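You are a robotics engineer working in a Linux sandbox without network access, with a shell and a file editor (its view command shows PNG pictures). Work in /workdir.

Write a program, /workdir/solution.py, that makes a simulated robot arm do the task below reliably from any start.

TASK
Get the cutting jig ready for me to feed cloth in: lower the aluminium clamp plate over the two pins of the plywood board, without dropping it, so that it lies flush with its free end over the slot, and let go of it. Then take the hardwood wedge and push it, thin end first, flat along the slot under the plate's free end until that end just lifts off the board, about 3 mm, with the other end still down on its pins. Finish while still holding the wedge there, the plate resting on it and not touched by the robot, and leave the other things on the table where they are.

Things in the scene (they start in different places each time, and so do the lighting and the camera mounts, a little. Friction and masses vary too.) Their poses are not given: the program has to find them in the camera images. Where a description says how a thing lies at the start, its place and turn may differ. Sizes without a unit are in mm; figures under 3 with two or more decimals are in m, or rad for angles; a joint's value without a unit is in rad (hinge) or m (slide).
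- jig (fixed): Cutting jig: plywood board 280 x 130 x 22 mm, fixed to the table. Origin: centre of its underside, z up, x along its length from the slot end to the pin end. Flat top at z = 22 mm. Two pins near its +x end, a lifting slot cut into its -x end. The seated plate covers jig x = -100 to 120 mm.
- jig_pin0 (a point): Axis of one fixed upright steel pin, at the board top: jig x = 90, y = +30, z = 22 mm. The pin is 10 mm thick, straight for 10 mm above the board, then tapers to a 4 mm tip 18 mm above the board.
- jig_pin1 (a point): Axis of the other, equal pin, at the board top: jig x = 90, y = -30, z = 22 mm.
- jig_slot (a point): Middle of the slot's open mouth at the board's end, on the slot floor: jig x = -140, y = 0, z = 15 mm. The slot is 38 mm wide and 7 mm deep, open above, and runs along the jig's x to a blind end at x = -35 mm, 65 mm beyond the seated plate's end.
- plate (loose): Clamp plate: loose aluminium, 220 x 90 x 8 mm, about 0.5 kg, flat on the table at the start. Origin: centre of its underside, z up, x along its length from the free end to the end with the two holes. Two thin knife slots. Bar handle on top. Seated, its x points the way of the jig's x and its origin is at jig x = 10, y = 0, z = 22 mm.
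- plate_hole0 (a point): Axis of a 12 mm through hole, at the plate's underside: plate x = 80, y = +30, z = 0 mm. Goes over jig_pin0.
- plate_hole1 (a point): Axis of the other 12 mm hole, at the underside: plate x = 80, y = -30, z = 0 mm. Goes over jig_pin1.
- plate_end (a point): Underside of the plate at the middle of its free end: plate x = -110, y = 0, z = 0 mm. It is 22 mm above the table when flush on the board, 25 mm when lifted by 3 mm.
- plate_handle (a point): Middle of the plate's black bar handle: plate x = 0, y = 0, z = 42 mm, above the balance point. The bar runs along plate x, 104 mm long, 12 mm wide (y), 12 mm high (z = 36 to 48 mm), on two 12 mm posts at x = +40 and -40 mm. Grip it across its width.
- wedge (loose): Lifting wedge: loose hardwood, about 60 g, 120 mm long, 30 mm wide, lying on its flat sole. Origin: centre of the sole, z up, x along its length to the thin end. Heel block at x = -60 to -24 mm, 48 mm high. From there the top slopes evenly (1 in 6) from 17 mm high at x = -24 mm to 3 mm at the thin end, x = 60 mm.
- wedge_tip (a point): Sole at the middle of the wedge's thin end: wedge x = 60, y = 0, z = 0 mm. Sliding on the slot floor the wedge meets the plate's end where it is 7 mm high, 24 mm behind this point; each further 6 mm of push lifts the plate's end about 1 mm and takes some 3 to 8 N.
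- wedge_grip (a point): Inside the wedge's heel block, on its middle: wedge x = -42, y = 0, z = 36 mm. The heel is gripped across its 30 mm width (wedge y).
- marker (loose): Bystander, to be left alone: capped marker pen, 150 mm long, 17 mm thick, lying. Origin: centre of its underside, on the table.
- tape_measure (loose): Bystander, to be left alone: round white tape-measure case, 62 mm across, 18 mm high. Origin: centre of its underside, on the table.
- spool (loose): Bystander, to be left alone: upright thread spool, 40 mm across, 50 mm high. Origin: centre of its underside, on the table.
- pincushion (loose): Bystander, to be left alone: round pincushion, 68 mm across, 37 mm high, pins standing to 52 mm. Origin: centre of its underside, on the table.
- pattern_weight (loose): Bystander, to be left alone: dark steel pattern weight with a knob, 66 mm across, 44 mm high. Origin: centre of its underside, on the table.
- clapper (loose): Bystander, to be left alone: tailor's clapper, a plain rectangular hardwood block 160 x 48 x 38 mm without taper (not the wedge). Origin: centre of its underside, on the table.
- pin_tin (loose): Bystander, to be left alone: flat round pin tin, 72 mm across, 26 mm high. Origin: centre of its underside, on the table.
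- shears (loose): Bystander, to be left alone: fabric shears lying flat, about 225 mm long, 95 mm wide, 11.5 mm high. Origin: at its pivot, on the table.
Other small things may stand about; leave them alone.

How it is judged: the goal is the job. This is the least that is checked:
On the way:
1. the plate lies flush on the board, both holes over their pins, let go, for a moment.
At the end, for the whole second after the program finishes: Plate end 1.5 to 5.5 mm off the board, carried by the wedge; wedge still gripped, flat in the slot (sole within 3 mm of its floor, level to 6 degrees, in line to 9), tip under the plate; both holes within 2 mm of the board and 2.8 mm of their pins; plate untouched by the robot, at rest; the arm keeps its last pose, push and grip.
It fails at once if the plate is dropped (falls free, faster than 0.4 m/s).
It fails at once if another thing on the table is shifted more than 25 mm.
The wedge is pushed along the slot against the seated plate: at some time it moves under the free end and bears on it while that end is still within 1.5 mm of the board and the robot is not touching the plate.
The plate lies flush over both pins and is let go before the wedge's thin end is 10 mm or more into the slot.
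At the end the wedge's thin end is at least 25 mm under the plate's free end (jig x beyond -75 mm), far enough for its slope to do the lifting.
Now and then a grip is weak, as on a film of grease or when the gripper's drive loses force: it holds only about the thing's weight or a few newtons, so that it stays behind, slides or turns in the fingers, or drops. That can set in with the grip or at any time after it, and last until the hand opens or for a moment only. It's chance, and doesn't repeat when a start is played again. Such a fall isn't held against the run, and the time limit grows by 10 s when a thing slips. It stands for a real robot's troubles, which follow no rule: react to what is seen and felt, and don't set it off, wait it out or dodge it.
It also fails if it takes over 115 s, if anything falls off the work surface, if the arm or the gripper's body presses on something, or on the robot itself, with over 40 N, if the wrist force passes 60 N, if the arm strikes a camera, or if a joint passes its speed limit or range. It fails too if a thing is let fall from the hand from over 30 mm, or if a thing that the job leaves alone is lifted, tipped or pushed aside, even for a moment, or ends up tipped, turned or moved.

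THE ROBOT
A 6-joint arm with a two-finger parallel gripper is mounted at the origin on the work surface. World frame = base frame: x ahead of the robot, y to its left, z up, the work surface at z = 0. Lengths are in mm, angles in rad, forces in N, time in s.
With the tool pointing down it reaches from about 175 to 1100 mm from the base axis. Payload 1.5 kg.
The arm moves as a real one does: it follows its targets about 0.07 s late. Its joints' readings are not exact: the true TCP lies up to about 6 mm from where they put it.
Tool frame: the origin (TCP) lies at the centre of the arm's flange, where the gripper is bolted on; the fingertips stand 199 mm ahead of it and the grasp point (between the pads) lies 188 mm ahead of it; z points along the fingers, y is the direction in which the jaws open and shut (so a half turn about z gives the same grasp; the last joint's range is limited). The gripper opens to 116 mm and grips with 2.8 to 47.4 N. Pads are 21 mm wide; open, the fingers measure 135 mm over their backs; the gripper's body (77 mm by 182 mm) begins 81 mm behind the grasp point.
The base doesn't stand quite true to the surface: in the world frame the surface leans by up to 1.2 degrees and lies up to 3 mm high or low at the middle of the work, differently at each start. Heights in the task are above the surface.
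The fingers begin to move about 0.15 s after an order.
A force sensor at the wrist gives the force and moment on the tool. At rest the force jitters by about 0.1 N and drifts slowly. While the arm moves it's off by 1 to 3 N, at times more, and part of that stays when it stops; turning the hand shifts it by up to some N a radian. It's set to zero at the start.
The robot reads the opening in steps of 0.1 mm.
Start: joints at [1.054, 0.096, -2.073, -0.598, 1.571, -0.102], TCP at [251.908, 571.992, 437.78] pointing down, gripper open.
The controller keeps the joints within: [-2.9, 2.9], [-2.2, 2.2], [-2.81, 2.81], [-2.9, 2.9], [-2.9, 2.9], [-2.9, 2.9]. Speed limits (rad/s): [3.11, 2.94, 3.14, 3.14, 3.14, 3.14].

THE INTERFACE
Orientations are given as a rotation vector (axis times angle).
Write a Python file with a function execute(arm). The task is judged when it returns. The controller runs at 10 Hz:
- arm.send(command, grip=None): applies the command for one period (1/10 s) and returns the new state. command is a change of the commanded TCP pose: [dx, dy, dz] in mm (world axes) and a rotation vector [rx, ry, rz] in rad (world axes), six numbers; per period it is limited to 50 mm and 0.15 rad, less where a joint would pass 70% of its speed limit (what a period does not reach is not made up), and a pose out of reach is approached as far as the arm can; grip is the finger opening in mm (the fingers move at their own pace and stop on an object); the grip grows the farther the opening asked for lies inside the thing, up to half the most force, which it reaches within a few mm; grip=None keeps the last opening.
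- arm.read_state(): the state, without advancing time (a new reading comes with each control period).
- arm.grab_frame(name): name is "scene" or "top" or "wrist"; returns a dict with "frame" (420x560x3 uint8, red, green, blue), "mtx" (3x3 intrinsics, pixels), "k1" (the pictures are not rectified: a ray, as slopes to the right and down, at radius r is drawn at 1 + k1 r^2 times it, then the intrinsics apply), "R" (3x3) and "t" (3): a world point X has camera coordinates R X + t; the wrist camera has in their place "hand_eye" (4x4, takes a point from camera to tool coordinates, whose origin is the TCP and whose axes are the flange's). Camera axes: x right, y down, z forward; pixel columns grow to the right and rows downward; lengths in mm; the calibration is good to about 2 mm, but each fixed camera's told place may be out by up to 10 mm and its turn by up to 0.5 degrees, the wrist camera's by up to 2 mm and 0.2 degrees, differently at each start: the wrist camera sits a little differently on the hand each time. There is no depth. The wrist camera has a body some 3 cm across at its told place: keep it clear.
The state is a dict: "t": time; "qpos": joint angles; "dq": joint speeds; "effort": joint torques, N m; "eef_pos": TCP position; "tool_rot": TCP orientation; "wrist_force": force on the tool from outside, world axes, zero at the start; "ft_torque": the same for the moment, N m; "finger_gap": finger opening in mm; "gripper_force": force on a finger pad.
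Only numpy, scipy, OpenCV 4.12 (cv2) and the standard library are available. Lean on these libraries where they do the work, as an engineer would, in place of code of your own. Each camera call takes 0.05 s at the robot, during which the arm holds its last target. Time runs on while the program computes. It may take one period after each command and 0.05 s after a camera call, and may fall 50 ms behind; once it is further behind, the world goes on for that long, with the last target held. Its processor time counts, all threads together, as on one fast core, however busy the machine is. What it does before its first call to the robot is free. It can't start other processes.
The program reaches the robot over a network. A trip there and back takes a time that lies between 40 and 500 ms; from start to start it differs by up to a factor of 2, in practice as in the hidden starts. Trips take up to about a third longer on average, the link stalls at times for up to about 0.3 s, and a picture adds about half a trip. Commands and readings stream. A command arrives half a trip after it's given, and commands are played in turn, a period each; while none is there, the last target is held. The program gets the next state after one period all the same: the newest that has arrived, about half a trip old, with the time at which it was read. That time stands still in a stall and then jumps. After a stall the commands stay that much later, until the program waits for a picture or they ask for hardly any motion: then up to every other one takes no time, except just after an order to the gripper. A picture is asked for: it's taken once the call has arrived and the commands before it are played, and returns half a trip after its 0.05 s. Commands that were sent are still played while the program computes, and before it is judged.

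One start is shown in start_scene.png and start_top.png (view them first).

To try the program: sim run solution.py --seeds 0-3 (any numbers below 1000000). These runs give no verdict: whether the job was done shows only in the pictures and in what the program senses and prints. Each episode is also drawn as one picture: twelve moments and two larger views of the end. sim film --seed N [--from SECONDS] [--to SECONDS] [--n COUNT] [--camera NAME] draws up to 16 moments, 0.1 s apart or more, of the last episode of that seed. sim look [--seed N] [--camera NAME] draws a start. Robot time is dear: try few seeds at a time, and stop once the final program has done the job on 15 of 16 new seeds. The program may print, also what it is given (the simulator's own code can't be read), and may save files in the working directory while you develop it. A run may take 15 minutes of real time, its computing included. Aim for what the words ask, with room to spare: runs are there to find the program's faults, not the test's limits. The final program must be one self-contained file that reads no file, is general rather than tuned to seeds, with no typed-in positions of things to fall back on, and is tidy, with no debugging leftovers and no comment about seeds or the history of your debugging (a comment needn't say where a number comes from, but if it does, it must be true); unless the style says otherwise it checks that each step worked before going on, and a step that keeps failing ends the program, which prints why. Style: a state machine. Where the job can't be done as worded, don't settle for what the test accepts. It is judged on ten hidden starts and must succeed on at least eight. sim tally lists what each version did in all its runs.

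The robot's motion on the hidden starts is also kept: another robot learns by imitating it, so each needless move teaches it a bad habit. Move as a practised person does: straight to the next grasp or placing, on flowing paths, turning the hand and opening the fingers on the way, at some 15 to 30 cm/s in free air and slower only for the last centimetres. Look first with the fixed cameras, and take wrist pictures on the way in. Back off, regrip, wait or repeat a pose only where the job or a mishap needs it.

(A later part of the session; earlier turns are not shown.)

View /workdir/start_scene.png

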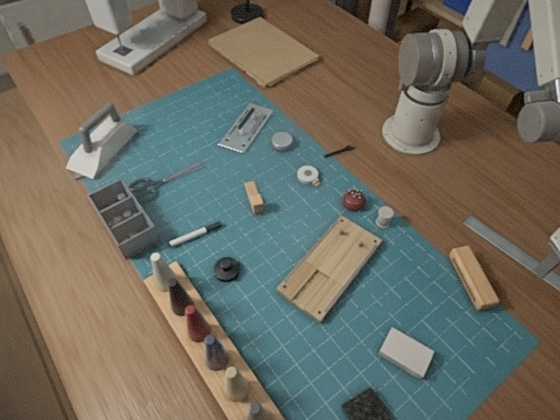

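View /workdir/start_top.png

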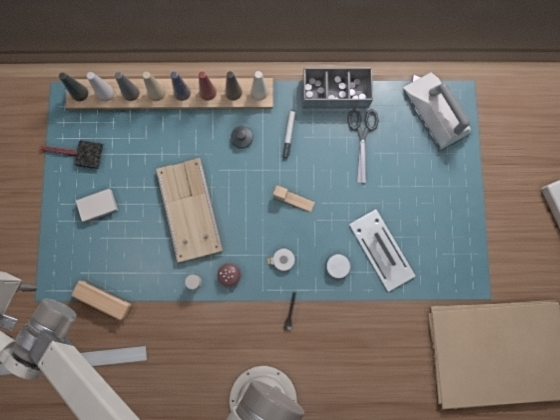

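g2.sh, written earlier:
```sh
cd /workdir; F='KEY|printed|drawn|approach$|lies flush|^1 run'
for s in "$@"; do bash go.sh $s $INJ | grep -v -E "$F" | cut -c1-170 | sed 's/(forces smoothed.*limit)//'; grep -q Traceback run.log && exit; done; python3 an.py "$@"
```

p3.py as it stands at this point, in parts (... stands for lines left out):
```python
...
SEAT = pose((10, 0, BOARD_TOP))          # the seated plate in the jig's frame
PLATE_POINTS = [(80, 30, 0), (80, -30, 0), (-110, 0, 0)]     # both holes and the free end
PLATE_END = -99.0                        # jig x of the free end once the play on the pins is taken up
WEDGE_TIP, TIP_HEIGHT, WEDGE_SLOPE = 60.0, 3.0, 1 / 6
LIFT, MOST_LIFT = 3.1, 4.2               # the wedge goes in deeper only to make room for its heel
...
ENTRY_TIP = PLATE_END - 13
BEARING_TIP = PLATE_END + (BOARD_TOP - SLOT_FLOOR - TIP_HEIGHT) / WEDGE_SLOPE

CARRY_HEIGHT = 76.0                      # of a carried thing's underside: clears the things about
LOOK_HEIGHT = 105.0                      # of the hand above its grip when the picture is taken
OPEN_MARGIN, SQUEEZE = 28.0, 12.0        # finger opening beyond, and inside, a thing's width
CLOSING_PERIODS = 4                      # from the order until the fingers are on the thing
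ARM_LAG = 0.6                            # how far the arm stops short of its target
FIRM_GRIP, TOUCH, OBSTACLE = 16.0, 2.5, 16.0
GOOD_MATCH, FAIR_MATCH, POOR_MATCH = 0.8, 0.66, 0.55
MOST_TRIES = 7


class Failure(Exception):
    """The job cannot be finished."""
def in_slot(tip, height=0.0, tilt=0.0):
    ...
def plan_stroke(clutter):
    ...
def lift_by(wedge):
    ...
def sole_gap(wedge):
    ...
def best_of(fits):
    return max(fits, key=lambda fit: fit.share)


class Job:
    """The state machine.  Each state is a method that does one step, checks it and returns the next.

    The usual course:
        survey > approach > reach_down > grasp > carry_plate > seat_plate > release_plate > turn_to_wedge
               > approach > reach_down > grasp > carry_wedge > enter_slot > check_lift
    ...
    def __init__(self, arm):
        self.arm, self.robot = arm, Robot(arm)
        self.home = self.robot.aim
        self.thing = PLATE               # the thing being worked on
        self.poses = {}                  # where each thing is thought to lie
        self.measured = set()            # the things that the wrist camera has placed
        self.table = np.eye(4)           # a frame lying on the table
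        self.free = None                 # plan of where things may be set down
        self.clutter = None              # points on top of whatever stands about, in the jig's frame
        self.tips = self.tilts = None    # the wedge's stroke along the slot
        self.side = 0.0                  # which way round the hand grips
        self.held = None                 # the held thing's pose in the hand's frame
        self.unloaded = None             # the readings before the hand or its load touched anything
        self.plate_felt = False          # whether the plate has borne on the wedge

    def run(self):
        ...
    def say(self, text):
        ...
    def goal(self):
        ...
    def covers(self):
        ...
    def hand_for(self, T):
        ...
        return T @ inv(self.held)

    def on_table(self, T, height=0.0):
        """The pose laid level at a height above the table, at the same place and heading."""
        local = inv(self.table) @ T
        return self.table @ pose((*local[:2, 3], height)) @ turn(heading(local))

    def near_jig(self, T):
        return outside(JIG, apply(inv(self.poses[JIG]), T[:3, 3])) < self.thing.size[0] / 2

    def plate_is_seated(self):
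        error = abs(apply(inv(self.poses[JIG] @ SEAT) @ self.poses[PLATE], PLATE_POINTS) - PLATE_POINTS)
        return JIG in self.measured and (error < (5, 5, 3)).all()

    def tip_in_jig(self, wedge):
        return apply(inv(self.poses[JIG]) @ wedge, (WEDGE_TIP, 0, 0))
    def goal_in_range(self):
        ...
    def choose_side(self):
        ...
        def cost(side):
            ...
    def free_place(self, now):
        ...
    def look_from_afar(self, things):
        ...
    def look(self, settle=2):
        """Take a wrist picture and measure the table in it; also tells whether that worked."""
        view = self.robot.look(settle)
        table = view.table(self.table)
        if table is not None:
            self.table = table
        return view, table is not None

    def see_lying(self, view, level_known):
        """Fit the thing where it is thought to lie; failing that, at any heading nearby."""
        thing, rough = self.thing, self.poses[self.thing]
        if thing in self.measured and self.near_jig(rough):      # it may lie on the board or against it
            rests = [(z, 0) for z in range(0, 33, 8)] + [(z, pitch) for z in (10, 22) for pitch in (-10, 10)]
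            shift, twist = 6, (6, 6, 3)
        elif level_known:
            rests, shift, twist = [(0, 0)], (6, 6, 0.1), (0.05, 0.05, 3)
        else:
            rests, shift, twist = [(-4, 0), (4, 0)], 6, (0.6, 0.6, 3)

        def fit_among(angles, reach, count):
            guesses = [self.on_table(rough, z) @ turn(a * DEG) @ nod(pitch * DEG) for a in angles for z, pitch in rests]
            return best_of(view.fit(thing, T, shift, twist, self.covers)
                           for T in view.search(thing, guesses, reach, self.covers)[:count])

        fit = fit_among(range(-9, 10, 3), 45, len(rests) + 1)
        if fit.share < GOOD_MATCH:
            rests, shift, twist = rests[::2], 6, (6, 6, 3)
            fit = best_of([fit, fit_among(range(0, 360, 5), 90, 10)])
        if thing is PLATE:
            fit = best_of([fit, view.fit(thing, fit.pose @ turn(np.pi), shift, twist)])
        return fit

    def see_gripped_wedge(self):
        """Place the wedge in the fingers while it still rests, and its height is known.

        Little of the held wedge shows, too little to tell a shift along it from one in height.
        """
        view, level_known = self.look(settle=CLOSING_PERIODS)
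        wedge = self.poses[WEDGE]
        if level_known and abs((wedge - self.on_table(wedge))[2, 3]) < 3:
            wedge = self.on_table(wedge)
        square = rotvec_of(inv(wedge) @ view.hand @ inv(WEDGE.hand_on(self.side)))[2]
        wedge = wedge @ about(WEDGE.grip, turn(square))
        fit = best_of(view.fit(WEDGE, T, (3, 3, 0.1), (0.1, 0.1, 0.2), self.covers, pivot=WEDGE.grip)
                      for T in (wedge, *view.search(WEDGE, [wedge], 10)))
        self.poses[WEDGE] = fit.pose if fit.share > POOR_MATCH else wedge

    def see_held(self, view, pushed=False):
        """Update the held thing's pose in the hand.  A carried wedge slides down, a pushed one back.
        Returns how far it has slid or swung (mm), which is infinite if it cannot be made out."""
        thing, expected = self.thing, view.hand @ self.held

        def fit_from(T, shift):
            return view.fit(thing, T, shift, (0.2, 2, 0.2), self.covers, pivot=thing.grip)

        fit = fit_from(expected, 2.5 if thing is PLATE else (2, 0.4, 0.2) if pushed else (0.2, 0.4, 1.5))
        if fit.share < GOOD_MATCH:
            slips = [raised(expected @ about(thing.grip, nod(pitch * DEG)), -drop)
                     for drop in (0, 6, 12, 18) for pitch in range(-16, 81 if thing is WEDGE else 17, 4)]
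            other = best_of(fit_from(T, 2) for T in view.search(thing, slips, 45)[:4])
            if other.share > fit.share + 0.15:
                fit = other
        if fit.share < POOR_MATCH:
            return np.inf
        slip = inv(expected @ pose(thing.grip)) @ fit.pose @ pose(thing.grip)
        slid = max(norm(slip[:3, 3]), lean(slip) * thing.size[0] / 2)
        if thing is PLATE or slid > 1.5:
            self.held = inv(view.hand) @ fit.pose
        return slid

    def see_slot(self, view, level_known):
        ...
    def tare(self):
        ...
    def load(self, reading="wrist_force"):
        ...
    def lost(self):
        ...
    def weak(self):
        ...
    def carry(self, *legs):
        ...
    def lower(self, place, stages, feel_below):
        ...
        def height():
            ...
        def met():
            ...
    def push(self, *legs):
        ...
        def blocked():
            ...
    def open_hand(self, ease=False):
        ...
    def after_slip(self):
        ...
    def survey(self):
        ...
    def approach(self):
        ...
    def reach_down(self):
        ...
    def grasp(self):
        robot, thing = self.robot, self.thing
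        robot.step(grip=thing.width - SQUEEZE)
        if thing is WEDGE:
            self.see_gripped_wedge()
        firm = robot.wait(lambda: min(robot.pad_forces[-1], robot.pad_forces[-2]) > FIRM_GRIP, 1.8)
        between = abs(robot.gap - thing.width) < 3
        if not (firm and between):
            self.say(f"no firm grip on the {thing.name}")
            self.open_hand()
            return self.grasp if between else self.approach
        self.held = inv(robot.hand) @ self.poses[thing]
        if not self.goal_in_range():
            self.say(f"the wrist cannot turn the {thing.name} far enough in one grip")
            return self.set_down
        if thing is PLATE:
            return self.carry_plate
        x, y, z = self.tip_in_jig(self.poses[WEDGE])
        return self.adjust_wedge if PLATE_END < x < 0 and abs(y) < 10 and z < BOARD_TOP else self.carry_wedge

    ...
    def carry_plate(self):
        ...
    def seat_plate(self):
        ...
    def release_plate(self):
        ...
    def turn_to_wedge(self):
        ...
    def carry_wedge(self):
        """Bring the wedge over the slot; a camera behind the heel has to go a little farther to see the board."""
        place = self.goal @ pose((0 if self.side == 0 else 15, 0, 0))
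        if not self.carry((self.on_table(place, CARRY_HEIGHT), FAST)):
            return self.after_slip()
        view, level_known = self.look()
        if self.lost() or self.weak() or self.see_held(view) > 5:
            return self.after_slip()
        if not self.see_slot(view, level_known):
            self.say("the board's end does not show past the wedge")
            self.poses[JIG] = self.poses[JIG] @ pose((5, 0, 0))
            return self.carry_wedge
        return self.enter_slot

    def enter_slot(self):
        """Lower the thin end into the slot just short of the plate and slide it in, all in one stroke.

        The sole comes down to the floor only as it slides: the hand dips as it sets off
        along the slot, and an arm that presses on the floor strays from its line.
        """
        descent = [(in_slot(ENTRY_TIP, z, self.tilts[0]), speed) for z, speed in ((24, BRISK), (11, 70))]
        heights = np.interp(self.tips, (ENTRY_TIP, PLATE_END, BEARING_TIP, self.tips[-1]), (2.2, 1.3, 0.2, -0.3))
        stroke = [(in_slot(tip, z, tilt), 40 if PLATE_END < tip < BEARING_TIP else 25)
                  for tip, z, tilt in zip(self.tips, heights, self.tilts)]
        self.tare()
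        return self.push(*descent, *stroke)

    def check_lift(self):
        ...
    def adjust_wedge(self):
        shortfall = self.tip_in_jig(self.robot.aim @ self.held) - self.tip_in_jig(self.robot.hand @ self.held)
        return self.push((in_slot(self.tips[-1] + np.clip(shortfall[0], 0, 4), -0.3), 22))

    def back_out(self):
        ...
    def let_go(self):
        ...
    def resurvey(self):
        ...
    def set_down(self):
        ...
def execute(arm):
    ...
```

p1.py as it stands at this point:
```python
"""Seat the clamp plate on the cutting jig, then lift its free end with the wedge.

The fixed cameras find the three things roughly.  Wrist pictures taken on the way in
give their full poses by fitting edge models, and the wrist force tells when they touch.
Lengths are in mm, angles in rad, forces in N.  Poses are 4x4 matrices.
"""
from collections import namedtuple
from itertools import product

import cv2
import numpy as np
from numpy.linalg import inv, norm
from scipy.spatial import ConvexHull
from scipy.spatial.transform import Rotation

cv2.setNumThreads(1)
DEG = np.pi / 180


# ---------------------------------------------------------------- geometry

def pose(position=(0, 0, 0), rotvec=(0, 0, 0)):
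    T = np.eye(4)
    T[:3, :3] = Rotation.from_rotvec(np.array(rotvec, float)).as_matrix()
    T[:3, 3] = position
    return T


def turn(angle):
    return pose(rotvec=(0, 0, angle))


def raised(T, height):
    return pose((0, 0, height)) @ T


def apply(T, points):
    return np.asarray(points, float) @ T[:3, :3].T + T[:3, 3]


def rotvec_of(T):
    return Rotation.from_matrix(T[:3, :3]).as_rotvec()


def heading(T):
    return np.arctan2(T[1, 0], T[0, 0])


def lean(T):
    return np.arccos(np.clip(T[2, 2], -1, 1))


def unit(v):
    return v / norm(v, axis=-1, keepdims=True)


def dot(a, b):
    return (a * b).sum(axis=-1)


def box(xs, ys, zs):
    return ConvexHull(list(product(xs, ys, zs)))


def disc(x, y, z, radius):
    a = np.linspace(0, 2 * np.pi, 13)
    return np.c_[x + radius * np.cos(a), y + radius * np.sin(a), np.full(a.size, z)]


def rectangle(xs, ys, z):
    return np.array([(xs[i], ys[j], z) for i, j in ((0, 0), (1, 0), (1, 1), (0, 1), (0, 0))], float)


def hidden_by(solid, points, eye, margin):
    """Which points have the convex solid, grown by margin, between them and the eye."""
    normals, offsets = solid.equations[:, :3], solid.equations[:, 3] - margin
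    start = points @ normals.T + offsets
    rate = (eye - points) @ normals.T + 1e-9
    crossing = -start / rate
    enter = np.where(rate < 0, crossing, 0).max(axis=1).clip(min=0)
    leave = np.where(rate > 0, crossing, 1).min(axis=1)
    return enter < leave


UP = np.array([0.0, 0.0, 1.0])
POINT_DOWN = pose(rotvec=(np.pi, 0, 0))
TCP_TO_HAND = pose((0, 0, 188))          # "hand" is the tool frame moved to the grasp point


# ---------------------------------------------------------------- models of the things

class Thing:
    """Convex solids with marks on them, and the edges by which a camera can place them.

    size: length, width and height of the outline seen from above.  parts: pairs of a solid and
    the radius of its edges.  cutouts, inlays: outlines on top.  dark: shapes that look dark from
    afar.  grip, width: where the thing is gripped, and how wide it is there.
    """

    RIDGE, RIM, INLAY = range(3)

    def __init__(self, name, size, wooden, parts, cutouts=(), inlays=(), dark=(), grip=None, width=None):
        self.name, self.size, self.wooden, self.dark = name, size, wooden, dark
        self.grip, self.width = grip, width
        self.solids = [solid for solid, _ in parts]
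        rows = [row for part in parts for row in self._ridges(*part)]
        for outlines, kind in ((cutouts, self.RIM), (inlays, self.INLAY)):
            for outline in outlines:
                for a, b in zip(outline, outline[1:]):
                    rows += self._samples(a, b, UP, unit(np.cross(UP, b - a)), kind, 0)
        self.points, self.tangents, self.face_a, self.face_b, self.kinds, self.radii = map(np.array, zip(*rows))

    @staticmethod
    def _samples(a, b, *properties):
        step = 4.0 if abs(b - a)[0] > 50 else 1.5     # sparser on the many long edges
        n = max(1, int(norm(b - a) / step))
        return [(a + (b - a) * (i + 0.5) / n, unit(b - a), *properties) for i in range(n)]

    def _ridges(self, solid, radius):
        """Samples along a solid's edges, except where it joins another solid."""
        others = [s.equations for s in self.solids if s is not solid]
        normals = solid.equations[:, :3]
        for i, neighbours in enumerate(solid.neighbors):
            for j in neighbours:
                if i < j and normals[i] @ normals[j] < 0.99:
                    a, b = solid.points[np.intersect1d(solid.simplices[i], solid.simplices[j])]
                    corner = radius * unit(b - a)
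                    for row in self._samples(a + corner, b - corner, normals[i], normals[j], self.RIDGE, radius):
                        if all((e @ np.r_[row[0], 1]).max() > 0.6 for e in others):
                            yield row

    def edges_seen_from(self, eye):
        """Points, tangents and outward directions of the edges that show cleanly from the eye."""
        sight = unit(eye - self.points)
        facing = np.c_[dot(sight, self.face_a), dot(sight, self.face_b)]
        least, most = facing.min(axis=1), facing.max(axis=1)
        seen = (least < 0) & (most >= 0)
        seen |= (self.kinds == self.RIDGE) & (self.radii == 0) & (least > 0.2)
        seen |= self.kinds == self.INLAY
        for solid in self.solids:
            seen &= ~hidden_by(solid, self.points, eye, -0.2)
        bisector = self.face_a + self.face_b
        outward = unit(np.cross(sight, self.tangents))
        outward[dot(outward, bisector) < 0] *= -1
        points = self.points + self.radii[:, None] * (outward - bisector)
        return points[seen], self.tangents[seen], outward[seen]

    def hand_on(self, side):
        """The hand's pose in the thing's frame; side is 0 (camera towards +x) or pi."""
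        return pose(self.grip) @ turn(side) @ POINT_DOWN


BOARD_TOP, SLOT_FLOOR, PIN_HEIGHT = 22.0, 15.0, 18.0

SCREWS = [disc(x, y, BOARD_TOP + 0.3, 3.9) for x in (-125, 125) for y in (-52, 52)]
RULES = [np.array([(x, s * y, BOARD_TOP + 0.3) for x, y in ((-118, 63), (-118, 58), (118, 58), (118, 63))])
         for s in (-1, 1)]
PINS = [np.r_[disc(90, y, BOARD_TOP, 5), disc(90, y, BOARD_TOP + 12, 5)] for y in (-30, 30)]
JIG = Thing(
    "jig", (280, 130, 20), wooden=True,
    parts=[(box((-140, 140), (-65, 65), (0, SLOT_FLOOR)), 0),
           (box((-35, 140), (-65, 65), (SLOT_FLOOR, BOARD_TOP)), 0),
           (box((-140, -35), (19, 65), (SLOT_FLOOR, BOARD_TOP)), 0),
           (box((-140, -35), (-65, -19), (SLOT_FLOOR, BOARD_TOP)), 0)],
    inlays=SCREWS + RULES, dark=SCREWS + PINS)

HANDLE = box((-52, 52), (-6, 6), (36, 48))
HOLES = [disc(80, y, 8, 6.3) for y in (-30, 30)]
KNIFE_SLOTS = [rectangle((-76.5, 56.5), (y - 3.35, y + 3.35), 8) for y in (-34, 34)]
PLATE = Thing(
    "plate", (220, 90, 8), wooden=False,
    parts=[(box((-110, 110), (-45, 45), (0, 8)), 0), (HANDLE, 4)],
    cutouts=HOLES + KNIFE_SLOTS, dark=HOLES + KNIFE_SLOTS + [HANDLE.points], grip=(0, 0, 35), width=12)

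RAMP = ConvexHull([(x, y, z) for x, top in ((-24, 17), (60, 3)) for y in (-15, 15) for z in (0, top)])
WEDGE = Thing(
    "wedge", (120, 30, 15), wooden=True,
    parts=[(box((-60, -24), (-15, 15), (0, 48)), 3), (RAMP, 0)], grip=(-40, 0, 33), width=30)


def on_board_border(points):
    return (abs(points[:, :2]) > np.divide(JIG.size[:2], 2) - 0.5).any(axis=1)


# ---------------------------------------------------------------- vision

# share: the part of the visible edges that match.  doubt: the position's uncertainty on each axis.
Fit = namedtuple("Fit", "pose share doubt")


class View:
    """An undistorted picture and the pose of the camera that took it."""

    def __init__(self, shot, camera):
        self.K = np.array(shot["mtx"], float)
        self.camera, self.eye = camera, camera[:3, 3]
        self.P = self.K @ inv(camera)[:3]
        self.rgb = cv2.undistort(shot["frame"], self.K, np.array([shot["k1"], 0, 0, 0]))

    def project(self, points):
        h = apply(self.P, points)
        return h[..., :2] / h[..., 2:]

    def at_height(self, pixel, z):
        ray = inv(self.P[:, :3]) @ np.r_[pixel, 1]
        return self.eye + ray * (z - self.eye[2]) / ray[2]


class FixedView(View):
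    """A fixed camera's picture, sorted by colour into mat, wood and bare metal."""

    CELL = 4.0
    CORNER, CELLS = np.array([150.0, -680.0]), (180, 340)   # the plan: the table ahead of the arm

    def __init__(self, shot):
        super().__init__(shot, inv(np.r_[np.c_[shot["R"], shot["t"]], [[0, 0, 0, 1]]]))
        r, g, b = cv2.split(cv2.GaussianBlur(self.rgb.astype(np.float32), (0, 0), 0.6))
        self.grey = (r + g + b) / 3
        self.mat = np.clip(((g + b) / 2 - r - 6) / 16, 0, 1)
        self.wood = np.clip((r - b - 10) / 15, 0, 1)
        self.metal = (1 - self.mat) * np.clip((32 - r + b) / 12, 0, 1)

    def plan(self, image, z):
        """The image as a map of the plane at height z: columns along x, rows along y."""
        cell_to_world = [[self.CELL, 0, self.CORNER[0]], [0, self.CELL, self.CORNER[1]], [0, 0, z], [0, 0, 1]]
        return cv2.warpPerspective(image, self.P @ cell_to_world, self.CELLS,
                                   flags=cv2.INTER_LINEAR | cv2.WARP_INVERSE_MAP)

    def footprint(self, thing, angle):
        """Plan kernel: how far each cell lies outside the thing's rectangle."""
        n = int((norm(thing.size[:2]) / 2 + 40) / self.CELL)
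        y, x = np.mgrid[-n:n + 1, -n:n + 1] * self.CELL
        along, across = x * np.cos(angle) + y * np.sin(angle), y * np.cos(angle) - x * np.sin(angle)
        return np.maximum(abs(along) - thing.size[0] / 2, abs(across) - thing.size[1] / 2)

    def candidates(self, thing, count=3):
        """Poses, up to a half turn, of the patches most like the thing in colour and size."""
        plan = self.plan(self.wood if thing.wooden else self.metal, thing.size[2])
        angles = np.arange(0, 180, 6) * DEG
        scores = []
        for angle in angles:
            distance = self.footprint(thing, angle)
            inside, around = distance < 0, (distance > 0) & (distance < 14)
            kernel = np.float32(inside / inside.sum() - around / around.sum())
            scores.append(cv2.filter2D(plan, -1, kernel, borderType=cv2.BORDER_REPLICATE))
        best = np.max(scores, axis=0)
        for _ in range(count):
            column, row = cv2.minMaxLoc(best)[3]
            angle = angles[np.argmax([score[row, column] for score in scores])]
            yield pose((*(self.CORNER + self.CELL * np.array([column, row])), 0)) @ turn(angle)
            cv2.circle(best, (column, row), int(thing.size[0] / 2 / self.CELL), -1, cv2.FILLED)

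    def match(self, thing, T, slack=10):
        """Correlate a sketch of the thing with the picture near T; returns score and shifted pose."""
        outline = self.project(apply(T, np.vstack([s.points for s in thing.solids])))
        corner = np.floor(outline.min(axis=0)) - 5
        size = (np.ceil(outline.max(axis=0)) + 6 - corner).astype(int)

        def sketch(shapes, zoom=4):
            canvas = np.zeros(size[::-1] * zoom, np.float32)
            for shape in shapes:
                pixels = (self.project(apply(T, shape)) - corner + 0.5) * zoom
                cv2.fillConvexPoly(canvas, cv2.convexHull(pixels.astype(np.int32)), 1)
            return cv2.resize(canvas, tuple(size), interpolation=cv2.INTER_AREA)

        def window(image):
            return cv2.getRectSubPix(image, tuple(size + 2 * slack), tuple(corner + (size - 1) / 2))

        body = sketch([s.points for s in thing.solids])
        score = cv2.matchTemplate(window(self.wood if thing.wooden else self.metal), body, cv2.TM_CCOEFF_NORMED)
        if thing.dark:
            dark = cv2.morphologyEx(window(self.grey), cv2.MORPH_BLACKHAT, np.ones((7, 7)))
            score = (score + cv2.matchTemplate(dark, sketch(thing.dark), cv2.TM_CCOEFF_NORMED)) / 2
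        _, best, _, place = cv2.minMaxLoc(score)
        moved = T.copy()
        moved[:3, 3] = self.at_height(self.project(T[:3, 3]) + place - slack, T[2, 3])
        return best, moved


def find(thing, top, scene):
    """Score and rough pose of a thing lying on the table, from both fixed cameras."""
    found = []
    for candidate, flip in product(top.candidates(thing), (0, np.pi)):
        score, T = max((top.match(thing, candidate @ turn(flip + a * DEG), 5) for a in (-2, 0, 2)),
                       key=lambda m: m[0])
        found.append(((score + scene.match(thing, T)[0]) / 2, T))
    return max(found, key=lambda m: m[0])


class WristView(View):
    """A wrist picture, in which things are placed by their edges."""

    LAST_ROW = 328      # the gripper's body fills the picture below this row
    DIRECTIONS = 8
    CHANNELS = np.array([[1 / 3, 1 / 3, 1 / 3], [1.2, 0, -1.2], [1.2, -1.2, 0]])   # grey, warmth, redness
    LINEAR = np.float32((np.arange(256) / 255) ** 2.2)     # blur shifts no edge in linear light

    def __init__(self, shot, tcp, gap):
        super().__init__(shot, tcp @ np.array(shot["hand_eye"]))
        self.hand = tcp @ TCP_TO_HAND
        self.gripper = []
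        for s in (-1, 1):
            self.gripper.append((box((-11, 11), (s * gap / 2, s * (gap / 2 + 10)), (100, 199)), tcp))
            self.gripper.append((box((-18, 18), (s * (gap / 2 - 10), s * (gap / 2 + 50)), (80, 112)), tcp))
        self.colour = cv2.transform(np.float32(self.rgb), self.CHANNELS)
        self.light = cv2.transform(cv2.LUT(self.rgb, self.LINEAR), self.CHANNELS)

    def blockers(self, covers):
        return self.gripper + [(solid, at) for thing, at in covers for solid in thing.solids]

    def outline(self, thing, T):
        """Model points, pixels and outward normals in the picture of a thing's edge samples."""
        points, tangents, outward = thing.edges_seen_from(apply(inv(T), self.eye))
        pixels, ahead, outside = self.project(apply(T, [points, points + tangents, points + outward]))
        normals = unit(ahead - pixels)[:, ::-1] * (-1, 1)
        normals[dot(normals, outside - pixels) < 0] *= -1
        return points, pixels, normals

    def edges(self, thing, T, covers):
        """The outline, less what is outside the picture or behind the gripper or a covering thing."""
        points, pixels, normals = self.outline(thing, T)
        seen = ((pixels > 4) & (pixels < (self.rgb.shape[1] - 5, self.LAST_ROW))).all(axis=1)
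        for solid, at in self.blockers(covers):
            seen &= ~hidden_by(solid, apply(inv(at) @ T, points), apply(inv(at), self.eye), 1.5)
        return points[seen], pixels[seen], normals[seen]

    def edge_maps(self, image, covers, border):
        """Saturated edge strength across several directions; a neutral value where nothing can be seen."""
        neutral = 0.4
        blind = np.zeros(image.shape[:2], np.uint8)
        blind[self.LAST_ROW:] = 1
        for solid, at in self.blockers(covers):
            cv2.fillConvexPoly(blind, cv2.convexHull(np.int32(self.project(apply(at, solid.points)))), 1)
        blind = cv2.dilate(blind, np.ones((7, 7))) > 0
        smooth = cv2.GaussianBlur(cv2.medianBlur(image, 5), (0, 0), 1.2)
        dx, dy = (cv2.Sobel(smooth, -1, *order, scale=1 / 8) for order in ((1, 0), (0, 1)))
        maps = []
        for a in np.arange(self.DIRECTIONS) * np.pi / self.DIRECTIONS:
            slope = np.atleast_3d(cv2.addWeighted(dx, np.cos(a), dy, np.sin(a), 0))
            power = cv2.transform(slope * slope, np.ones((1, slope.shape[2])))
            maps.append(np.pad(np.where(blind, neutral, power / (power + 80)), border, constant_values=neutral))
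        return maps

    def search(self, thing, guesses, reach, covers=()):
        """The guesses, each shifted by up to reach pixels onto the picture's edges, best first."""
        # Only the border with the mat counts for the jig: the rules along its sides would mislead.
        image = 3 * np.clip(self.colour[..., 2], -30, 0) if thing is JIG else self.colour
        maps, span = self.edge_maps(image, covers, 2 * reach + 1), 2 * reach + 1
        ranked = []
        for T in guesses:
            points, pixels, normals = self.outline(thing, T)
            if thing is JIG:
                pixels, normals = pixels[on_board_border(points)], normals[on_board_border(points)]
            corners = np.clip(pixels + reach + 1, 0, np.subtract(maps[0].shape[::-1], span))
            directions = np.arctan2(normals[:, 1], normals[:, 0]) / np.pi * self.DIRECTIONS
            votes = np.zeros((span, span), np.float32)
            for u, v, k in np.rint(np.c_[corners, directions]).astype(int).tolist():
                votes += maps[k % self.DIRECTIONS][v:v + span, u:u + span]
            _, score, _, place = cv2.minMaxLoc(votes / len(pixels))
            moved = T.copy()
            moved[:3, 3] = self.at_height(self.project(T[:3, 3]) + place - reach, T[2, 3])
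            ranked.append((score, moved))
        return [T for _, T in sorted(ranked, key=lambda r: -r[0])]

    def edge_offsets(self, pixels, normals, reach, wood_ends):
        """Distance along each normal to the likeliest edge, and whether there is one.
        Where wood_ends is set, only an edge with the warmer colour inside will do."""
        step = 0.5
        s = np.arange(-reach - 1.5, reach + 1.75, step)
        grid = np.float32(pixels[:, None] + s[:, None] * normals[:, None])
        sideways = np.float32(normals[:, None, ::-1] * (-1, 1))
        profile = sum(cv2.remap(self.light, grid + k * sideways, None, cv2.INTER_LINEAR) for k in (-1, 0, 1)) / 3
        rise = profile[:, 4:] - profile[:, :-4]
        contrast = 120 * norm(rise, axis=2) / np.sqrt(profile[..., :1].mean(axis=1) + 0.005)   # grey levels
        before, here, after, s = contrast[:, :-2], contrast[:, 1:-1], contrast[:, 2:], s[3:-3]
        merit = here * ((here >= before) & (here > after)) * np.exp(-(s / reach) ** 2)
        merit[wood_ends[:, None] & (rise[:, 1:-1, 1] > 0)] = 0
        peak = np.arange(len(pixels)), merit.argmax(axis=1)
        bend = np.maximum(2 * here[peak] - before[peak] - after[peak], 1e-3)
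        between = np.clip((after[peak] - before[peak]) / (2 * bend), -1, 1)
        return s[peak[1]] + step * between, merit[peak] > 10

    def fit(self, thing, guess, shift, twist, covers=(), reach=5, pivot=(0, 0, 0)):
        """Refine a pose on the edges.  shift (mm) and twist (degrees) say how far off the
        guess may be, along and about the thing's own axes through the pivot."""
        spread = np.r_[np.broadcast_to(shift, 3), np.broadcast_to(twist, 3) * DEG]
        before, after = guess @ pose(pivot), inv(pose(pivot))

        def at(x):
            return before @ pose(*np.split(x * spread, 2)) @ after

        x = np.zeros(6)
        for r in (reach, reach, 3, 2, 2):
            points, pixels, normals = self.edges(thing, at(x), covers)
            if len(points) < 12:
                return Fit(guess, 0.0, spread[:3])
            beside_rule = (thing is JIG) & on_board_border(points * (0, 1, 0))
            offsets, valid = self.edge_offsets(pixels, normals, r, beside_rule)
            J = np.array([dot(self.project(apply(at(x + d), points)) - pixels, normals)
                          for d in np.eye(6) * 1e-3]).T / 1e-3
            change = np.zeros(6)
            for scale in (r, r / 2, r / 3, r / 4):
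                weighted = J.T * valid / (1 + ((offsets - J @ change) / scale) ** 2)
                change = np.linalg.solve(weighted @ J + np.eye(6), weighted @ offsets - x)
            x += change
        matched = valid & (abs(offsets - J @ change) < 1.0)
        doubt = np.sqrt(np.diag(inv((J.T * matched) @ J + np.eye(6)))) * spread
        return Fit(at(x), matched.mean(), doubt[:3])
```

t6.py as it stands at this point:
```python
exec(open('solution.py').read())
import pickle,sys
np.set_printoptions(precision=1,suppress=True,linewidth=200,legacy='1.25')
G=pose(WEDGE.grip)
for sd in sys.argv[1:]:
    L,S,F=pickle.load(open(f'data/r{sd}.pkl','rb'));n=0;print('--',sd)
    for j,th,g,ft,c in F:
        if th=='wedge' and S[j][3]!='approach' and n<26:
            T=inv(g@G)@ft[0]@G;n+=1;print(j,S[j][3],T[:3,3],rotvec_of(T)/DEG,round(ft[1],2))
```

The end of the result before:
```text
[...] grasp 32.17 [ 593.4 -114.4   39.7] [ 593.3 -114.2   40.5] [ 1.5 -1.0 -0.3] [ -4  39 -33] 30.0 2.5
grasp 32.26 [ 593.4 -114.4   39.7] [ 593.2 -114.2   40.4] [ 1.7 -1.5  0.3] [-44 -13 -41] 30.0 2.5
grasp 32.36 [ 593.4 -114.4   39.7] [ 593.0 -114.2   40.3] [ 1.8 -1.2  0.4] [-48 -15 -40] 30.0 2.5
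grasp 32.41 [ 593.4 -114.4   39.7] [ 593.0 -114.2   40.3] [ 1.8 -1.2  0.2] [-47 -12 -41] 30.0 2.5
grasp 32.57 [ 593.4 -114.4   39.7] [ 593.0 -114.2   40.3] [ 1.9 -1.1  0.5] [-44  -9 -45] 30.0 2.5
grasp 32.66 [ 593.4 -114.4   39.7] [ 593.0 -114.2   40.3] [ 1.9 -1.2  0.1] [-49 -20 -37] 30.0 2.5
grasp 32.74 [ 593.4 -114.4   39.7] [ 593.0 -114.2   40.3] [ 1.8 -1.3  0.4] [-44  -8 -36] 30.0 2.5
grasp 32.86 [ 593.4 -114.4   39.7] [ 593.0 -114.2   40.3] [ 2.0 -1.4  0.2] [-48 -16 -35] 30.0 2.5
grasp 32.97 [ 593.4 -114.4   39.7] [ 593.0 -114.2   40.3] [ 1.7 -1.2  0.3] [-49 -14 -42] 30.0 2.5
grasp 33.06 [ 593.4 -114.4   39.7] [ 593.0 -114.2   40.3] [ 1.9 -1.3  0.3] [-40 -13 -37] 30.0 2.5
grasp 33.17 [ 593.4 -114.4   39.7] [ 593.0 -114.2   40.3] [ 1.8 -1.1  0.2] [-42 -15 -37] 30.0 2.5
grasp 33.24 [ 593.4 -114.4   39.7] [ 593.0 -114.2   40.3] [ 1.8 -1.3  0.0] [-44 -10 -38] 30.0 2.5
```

```bash
cd /workdir; python3 - <<'E'
s=open('p3.py').read()
def cut(a,b,new):
    global s
    i=s.index(a);j=s.index(b,i);s=s[:i]+new+s[j:]
def rep(a,b):
    global s
    assert a in s,a
    s=s.replace(a,b)
cut("    def see_lying","    def see_gripped",'''    def see_lying(self, view, level_known):
        """Fit the thing where it is thought to lie; failing that, at any heading nearby."""
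        thing, rough = self.thing, self.poses[self.thing]
        flat = [(0, 0)], (6, 6, 0.1 if level_known else 4), (0.05, 0.05, 3) if level_known else (0.6, 0.6, 3)
        propped = [(z, 0) for z in (8, 15, 23, 31)] + list(product((10, 22), (-10, 10))), 6, (6, 6, 3)

        def fit_among(angles, reach, rests, shift, twist):
            guesses = [self.on_table(rough, z) @ turn(a * DEG) @ nod(pitch * DEG) for a in angles for z, pitch in rests]
            fit = best_of(view.fit(thing, T, shift, twist, self.covers)
                          for T in view.search(thing, guesses, reach, self.covers)[:min(12, 2 + len(guesses) // 10)])
            return best_of([fit, view.fit(thing, fit.pose @ turn(np.pi), shift, twist)]) if thing is PLATE else fit

        fits = []
        for angles, reach in ((range(-9, 10, 3), 45), (range(0, 360, 5), 90)):
            fits.append(fit_among(angles, reach, *flat))
            if self.may_be_propped():
                other = fit_among(angles, reach, *propped)
                fits.append(other._replace(share=other.share - 0.08))     # a freer fit always matches a little better
            if best_of(fits).share > FAIR_MATCH:
                break
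        return best_of(fits)

''')
cut("    def near_jig","    def plate_is_seated",'''    def may_be_propped(self):
        """Whether the thing has been handled and is now so near the board that it may lie on or against it."""
        centre = (inv(self.poses[JIG]) @ self.poses[self.thing])[:3, 3]
        return self.thing in self.handled and outside(JIG, centre) < self.thing.size[0] / 2

''')
rep("        self.table = np.eye(4) ","        self.handled = set()             # the things that have been gripped\n        self.table = np.eye(4) ")
rep("        self.held = inv(robot.hand) @ self.poses[thing]\n","        self.held = inv(robot.hand) @ self.poses[thing]\n        self.handled.add(thing)\n")
rep("if level_known and abs((wedge - self.on_table(wedge))[2, 3]) < 3:","if level_known and (not self.may_be_propped() or (wedge - self.on_table(wedge))[2, 3] < 5):")
cut("        if fit.share < GOOD_MATCH:\n            slips","        slip = inv(",'''        if fit.share < GOOD_MATCH:
            slide = np.array((-1, 0, 0) if pushed else (0, 0, -1))
            pitches = range(-3, 82, 3) if thing is WEDGE and not pushed else range(-12, 13, 3)
            slips = [expected @ pose(slide * d) @ about(thing.grip, nod(pitch * DEG))
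                     for d in range(0, 25, 4) for pitch in pitches]
            other = best_of(fit_from(T, (1, 0.4, 1)) for T in view.search(thing, slips, 4)[:4])
            if other.share > max(FAIR_MATCH, fit.share + 0.2):
                fit = other
        if fit.share < POOR_MATCH:
            return np.inf
''')
rep("(2.2, 1.3, 0.2, -0.3)","(2.5, 1.6, 0.7, 0.2)");rep("0, 4), -0.3), 22)","0, 4)), 22)")
rep("firm = robot.wait(lambda: min(robot.pad_forces[-1], robot.pad_forces[-2]) > FIRM_GRIP, 1.8)","robot.wait(lambda: robot.gap < thing.width + 3, 1.8)\n        firm = robot.wait(lambda: min(robot.pad_forces[-1], robot.pad_forces[-2]) > FIRM_GRIP, 0.7)")
open('p3.py','w').write(s)
s=open('p1.py').read()
rep("(s * gap / 2, s * (gap / 2 + 10)), (100, 199)","(s * gap / 2 - 2.5 * (s > 0), s * (gap / 2 + 10)), (100, 199)")
cut("        self.gripper = []","        self.colour =",'''        # The camera looks along the face of the +y pad, which is therefore given some margin.
        half = gap / 2
        fingers = [box((-11, 11), ys, (100, 199)) for ys in ((-half - 10, -half), (half - 2.5, half + 10))]
        carriages = [box((-14, 14), (s * half, s * (half + 40)), (80, 107)) for s in (-1, 1)]
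        self.gripper = [(solid, tcp) for solid in fingers + carriages]
''')
rep("return Fit(at(x), matched.mean(), doubt[:3])","return Fit(at(x), matched.sum() / max(len(matched), 40), doubt[:3])")
open('p1.py','w').write(s)
E
cat p1.py p2.py p3.py > solution.py; cat > t10.py <<'E'
exec(open('solution.py').read())
import pickle,sys,time
np.set_printoptions(precision=1,suppress=True,linewidth=200,legacy='1.25')
mk=lambda f,s:WristView(f,pose(s['eef_pos'],s['tool_rot']),s['finger_gap']);G=pose(WEDGE.grip)
for sd in (4,6,9,11,12,14,15,16,17,18,181):
    L,S,F=pickle.load(open(f'data/r{sd}.pkl','rb'))
    j,th,g,ft,c=[f for f in F if f[1]=='jig' and S[f[0]][3]=='carry_wedge'][0];v=mk(*S[j][1:3]);o=[]
    f=v.fit(WEDGE,c[1][1],(2,2,.1),.1,pivot=WEDGE.grip);W=f.pose;o.append('%.2f j%.2f'%(f.share,v.fit(JIG,ft[0],1,.1,[(PLATE,c[0][1]),(WEDGE,W)]).share))
    for d,p in ((0,0),(2,0),(0,3),(1,8),(8,0),(3,20),(6,45)):
        J=Job.__new__(Job);J.thing=WEDGE;J.poses={PLATE:c[0][1]};J.held=inv(v.hand)@W@inv(pose((0,0,-d))@about(WEDGE.grip,nod(p*DEG)));t=time.time()
        r=J.see_held(v);E=inv(W@G)@v.hand@J.held@G;o.append('%.1f%s'%(r,np.r_[E[[0,2],3],rotvec_of(E)[1]/DEG]))
    print(sd,*o,'%.2f'%(time.time()-t))
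E
OPENBLAS_NUM_THREADS=1 python3 t10.py
```

```text
4 0.85 j0.99 1.0[-0.  0. -0.] 0.8[-0.  2. -0.] 3.1[-0.1  0.8 -0. ] 8.2[-0.2  0.8 -0.2] 6.3[0.2 1.7 0.5] 22.0[0.6 2.3 1.1] 47.4[0.  1.2 0.2] 0.17
6 0.93 j1.00 0.4[-0. -0.  0.] 2.1[ 0.  -0.1  0.1] 3.1[-0.  -0.4 -0.1] 6.5[-1.1 -2.6 -1.8] 1.7[0.  6.3 1.4] 20.0[-0.6 -1.5 -0.9] 46.4[-0.4 -1.3 -0.7] 0.16
9 0.87 j0.88 0.7[-0. -0. -0.] 1.1[-0.  2. -0.] 3.1[-0.1  0.4 -0. ] 8.1[-0.3  1.1 -0.2] 3.2[-0.   6.2  3.1] 20.4[-0.8  2.5 -0.5] 47.2[-0.3  1.5  0.1] 0.16
11 0.80 j0.95 0.7[ 0. -0.  0.] 0.7[0. 2. 0.] 2.3[-0.  -0.7 -0.8] 8.0[ 0.5 -2.3 -0.3] 4.7[-2.   3.7 -2.9] 18.4[-1.6  2.7 -2.4] 46.4[-1.1  4.4 -0.6] 0.16
12 0.89 j1.00 0.1[-0.  0. -0.] 1.8[-0.1  0.2 -0. ] 3.0[-0.   0.2 -0.1] 8.1[-0.2  0.5 -0.3] 4.6[-1.8  3.8 -1.9] 19.6[-1.2  2.5 -1.3] inf[ -4.2   4.2 -45. ] 0.16
14 0.89 j0.69 0.1[-0.  0. -0.] 1.9[-0.   0.1  0. ] 3.0[ 0.  -0.1 -0.1] 8.0[-0.1  0.3 -0.4] 4.5[0.  8.2 4.3] 21.7[ 0.5 -1.1  0.7] 47.8[ 0.6 -1.3  0.7] 0.15
15 0.80 j0.90 0.9[ 0.  0. -0.] 0.8[ 0.  2. -0.] 3.5[-0.   0.9  0.3] 8.3[-0.3  1.3 -0. ] 6.2[-0.2  1.8  0.4] 22.0[ 0.7 -0.8  1. ] 47.8[0.1 0.9 0.6] 0.16
16 0.87 j0.94 0.3[-0. -0.  0.] 1.5[-0.1  0.5  0.2] 3.4[-0.   0.4  0.2] 8.2[-0.2  0.9 -0.1] 4.2[-2.   4.6 -1.8] 20.2[-1.1  2.8 -0.7] inf[ -4.2   4.2 -45. ] 0.16
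17 0.85 j0.93 0.3[ 0. -0.  0.] 1.3[0. 2. 0.] 3.2[-0.1  0.3  0. ] 8.0[-0.2  0.7 -0.4] 7.7[-0.   0.3  0.2] 20.9[-0.2  0.4 -0.1] inf[ -4.2   4.2 -45. ] 0.17
18 0.85 j0.83 2.6[-0.1 -2.6 -1.2] 1.4[0. 2. 0.] 2.7[-0.  -2.7 -1.3] 7.0[ 0.  -2.7 -1.3] 6.6[-0.3  1.4  0.3] 22.4[ 2.5 -8.4  1.4] 45.0[-0.7 -1.4 -2. ] 0.16
181 0.86 j0.88 0.2[-0.  0.  0.] 1.7[-0.1  0.3  0.1] 3.1[-0.1  0.2 -0. ] 7.9[-0.2  0.6 -0.5] inf[-0.  8.  0.] 19.9[-1.3  2.7 -1. ] inf[ -4.2   4.2 -45. ] 0.17
```

```bash
cd /workdir; python3 - <<'E'
s=open('p3.py').read()
def rep(a,b):
    global s
    assert a in s,a
    s=s.replace(a,b)
rep("fit.share + 0.2)","fit.share + 0.12)")
rep('''        if thing is PLATE or slid > 1.5:
''','''        if thing is WEDGE and not pushed and slid < SLIP:       # its height is better known from the grasp
            fit = fit_from(expected, 0.3)
        if thing is PLATE or slid > SLIP / 2:
''')
rep("self.see_held(view) > 5:","self.see_held(view) > SLIP:")
rep("FIRM_GRIP, TOUCH","SLIP = 3.2                               # a carried wedge that has moved this far is gripped afresh\nFIRM_GRIP, TOUCH")
open('p3.py','w').write(s)
E
cat p1.py p2.py p3.py > solution.py; OPENBLAS_NUM_THREADS=1 python3 t10.py | sed 's/\[[^]]*\]//g';  bash g2.sh 17 18 20 21 22 23 129 184
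```

```text
4 0.85 j0.99 1.0 0.8 3.1 8.2 6.3 22.0 47.4 0.17
6 0.93 j1.00 0.4 2.1 3.1 6.5 12.0 20.0 46.4 0.16
9 0.87 j0.88 0.7 1.1 3.1 8.1 5.1 20.4 47.2 0.16
11 0.80 j0.95 0.7 0.7 2.3 8.0 4.7 18.4 46.4 0.16
12 0.89 j1.00 0.1 1.8 3.0 8.1 4.6 19.6 inf 0.16
14 0.89 j0.69 0.1 1.9 3.0 8.0 8.4 21.7 47.8 0.16
15 0.80 j0.90 0.9 0.8 3.5 8.3 6.2 22.0 47.8 0.16
16 0.87 j0.94 0.3 1.5 3.4 8.2 4.2 20.2 19.7 0.16
17 0.85 j0.93 0.3 1.3 3.2 8.0 7.7 20.9 inf 0.17
18 0.85 j0.83 2.6 1.4 2.7 7.0 6.6 22.4 45.0 0.17
181 0.86 j0.88 0.2 1.7 3.1 7.9 inf 19.9 inf 0.16
seed 17: ran (29.62 s, 0.82 s of it while the program computed)
  peaks : {'wrist_N': 18.49, 'joint_speed': 0.48}
    27.5 check_lift side 3 [48.7  -0.19  1.19 -0.01  0.1  -0.  ] [ 2.11 -0.13 -1.4 ]
     28.1 s: done: the wedge holds the plate's end about 2.9 mm off the board
    END [-1.48 -0.14  0.1   0.02  0.09  0.08] [ 2.11 -0.08 -0.83]
seed 18: ran (26.53 s, 0.75 s of it while the program computed)
  peaks : {'wrist_N': 10.36, 'joint_speed': 0.54}
    24.5 check_lift side 3 [50.33 -0.15  1.09  0.    0.09  0.  ] [ 1.46 -0.19 -1.95]
     25.1 s: done: the wedge holds the plate's end about 3.0 mm off the board
    END [-1.5  -0.1   0.17  0.03  0.08  0.05] [ 1.63  0.13 -1.93]
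seed 20: ran (30.87 s, 0.84 s of it while the program computed)
  peaks : {'wrist_N': 7.88, 'joint_speed': 0.23}
    28.6 check_lift side 3 [46.98 -0.15  1.13 -0.    0.08 -0.  ] [ 1.09  0.11 -2.77]
     29.3 s: done: the wedge holds the plate's end about 3.8 mm off the board
    END [-0.54  0.09  0.79  0.02  0.13 -0.01] [ 1.13  0.03 -2.83]
seed 21: ran (40.13 s, 0.77 s of it while the program computed)
  peaks : {'wrist_N': 16.96, 'joint_speed': 0.39}
      7.3 s: the wrist cannot turn the plate far enough in one grip
    7.3 set_down
    38.0 check_lift side 3 [49.43 -0.18  1.36 -0.01  0.14 -0.  ] [ 2.3   0.34 -0.72]
     38.6 s: done: the wedge holds the plate's end about 3.0 mm off the board
    END [-0.8  -0.01  0.06 -0.06 -0.07 -0.22] [2.84 0.32 0.21]
seed 22: ran (33.85 s, 1.02 s of it while the program computed)
  peaks : {'wrist_N': 14.41, 'joint_speed': 0.33}
    28.2 check_lift side 3 [47.94 -0.08  1.12  0.01  0.09  0.  ] [ 1.07  0.44 -1.88]
     28.9 s: the wedge, which lifts the plate 6.7 mm, needs adjusting
    28.9 adjust_wedge
    29.3 check_lift side 3 [55.4   0.14  2.92 -0.01 -2.55  0.03] [ 1.29  0.58 -1.62]
     30.0 s: the wedge, which lifts the plate 5.8 mm, needs adjusting
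    30.0 adjust_wedge
    30.4 check_lift side 3 [57.09 -0.32  1.91 -0.04 -2.34 -0.  ] [2.21 0.67 3.67]
     31.1 s: the wedge, which lifts the plate 1.7 mm, needs adjusting
    31.1 adjust_wedge
    31.6 check_lift side 3 [56.34 -0.46 -0.97  0.03  1.96 -0.08] [1.28 1.45 2.68]
     32.4 s: done: the wedge holds the plate's end about 3.4 mm off the board
    END [ 0.81 -0.36  0.14 -0.01  0.02  0.02] [ 0.26 -0.11 -2.98]
seed 23: ran (27.88 s, 0.75 s of it while the program computed)
  peaks : {'wrist_N': 10.56, 'joint_speed': 0.4}
    25.6 check_lift side 3 [48.2  -0.11  1.07  0.01  0.08 -0.  ] [ 1.58 -0.08 -3.27]
     26.4 s: done: the wedge holds the plate's end about 3.4 mm off the board
    END [-1.16 -0.1   0.54 -0.03  0.15  0.22] [ 1.65 -0.07 -2.56]
seed 129: ran (30.27 s, 0.79 s of it while the program computed)
  peaks : {'wrist_N': 17.0, 'joint_speed': 0.59}
     15.5 s: something stands behind the slot: the wedge has to start heel up and level out past it
    28.2 check_lift side 3 [49.46 -0.19  3.99 -0.03  0.54 -0.03] [ 1.48 -0.91 -2.92]
     28.8 s: done: the wedge holds the plate's end about 2.8 mm off the board
    END [-2.12  0.81  0.03  0.04 -0.    0.08] [ 1.93  0.06 -0.5 ]
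seed 184: ran (26.31 s, 0.7 s of it while the program computed)
  peaks : {'wrist_N': 8.63, 'joint_speed': 0.62}
     14.1 s: something stands behind the slot: the wedge has to start heel up and level out past it
    24.2 check_lift side 3 [48.35  1.78  2.36  0.04  0.18 -0.15] [ 0.93 -0.2  -2.64]
     24.8 s: done: the wedge holds the plate's end about 3.0 mm off the board
    END [-0.62 -0.02  0.07  0.03  0.06 -0.01] [ 2.95 -0.09  4.14]
17 {'release_plate': 20} q6max 2.77 []  onset 18-21 mm before end shares p0.99 p0.90 j0.99 p0.88 w0.87 w0.85 w0.85 j0.96 j0.88 w0.87
18 {'release_plate': 10} q6max 1.81 []  onset 20-23 mm before end shares p1.00 p0.99 j1.00 p0.92 w0.92 w0.91 w0.96 j0.93 j0.71 w0.98
20 {} q6max 1.21 []  onset 29-34 mm before end shares p0.96 p0.97 j0.99 p0.99 w0.87 w0.71 w0.91 j1.00 j0.99 w0.96
21 {'set_down': 16, 'release_plate': 10} q6max 2.79 []  onset 21-25 mm before end shares p0.97 p0.91 p0.98 p0.96 j1.00 p0.92 w0.98 w0.88 w0.93 j0.91 j0.84 w0.93
22 {'release_plate': 15} q6max 2.19 []  onset 24-28 mm before end shares p0.98 p0.98 j1.00 p0.98 w0.95 w0.82 w0.98 j0.66 j0.62 w0.89 j0.64 w0.89 j0.66 w0.98 j0.64 w0.95
23 {'release_plate': 11} q6max 1.33 []  onset 21-24 mm before end shares p0.98 p0.99 j0.97 p0.95 w0.87 w0.74 w0.89 j0.91 j0.69 w0.85
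129 {'release_plate': 18} q6max 2.78 []  onset 19-23 mm before end shares p0.99 p0.95 j1.00 p0.93 w0.94 w0.96 w0.80 j1.00 j0.86 w0.98
184 {} q6max 1.16 []  onset 15-19 mm before end shares p0.97 p0.94 j1.00 p0.95 w0.85 w0.84 w0.82 j0.72 j0.66 w0.80
```

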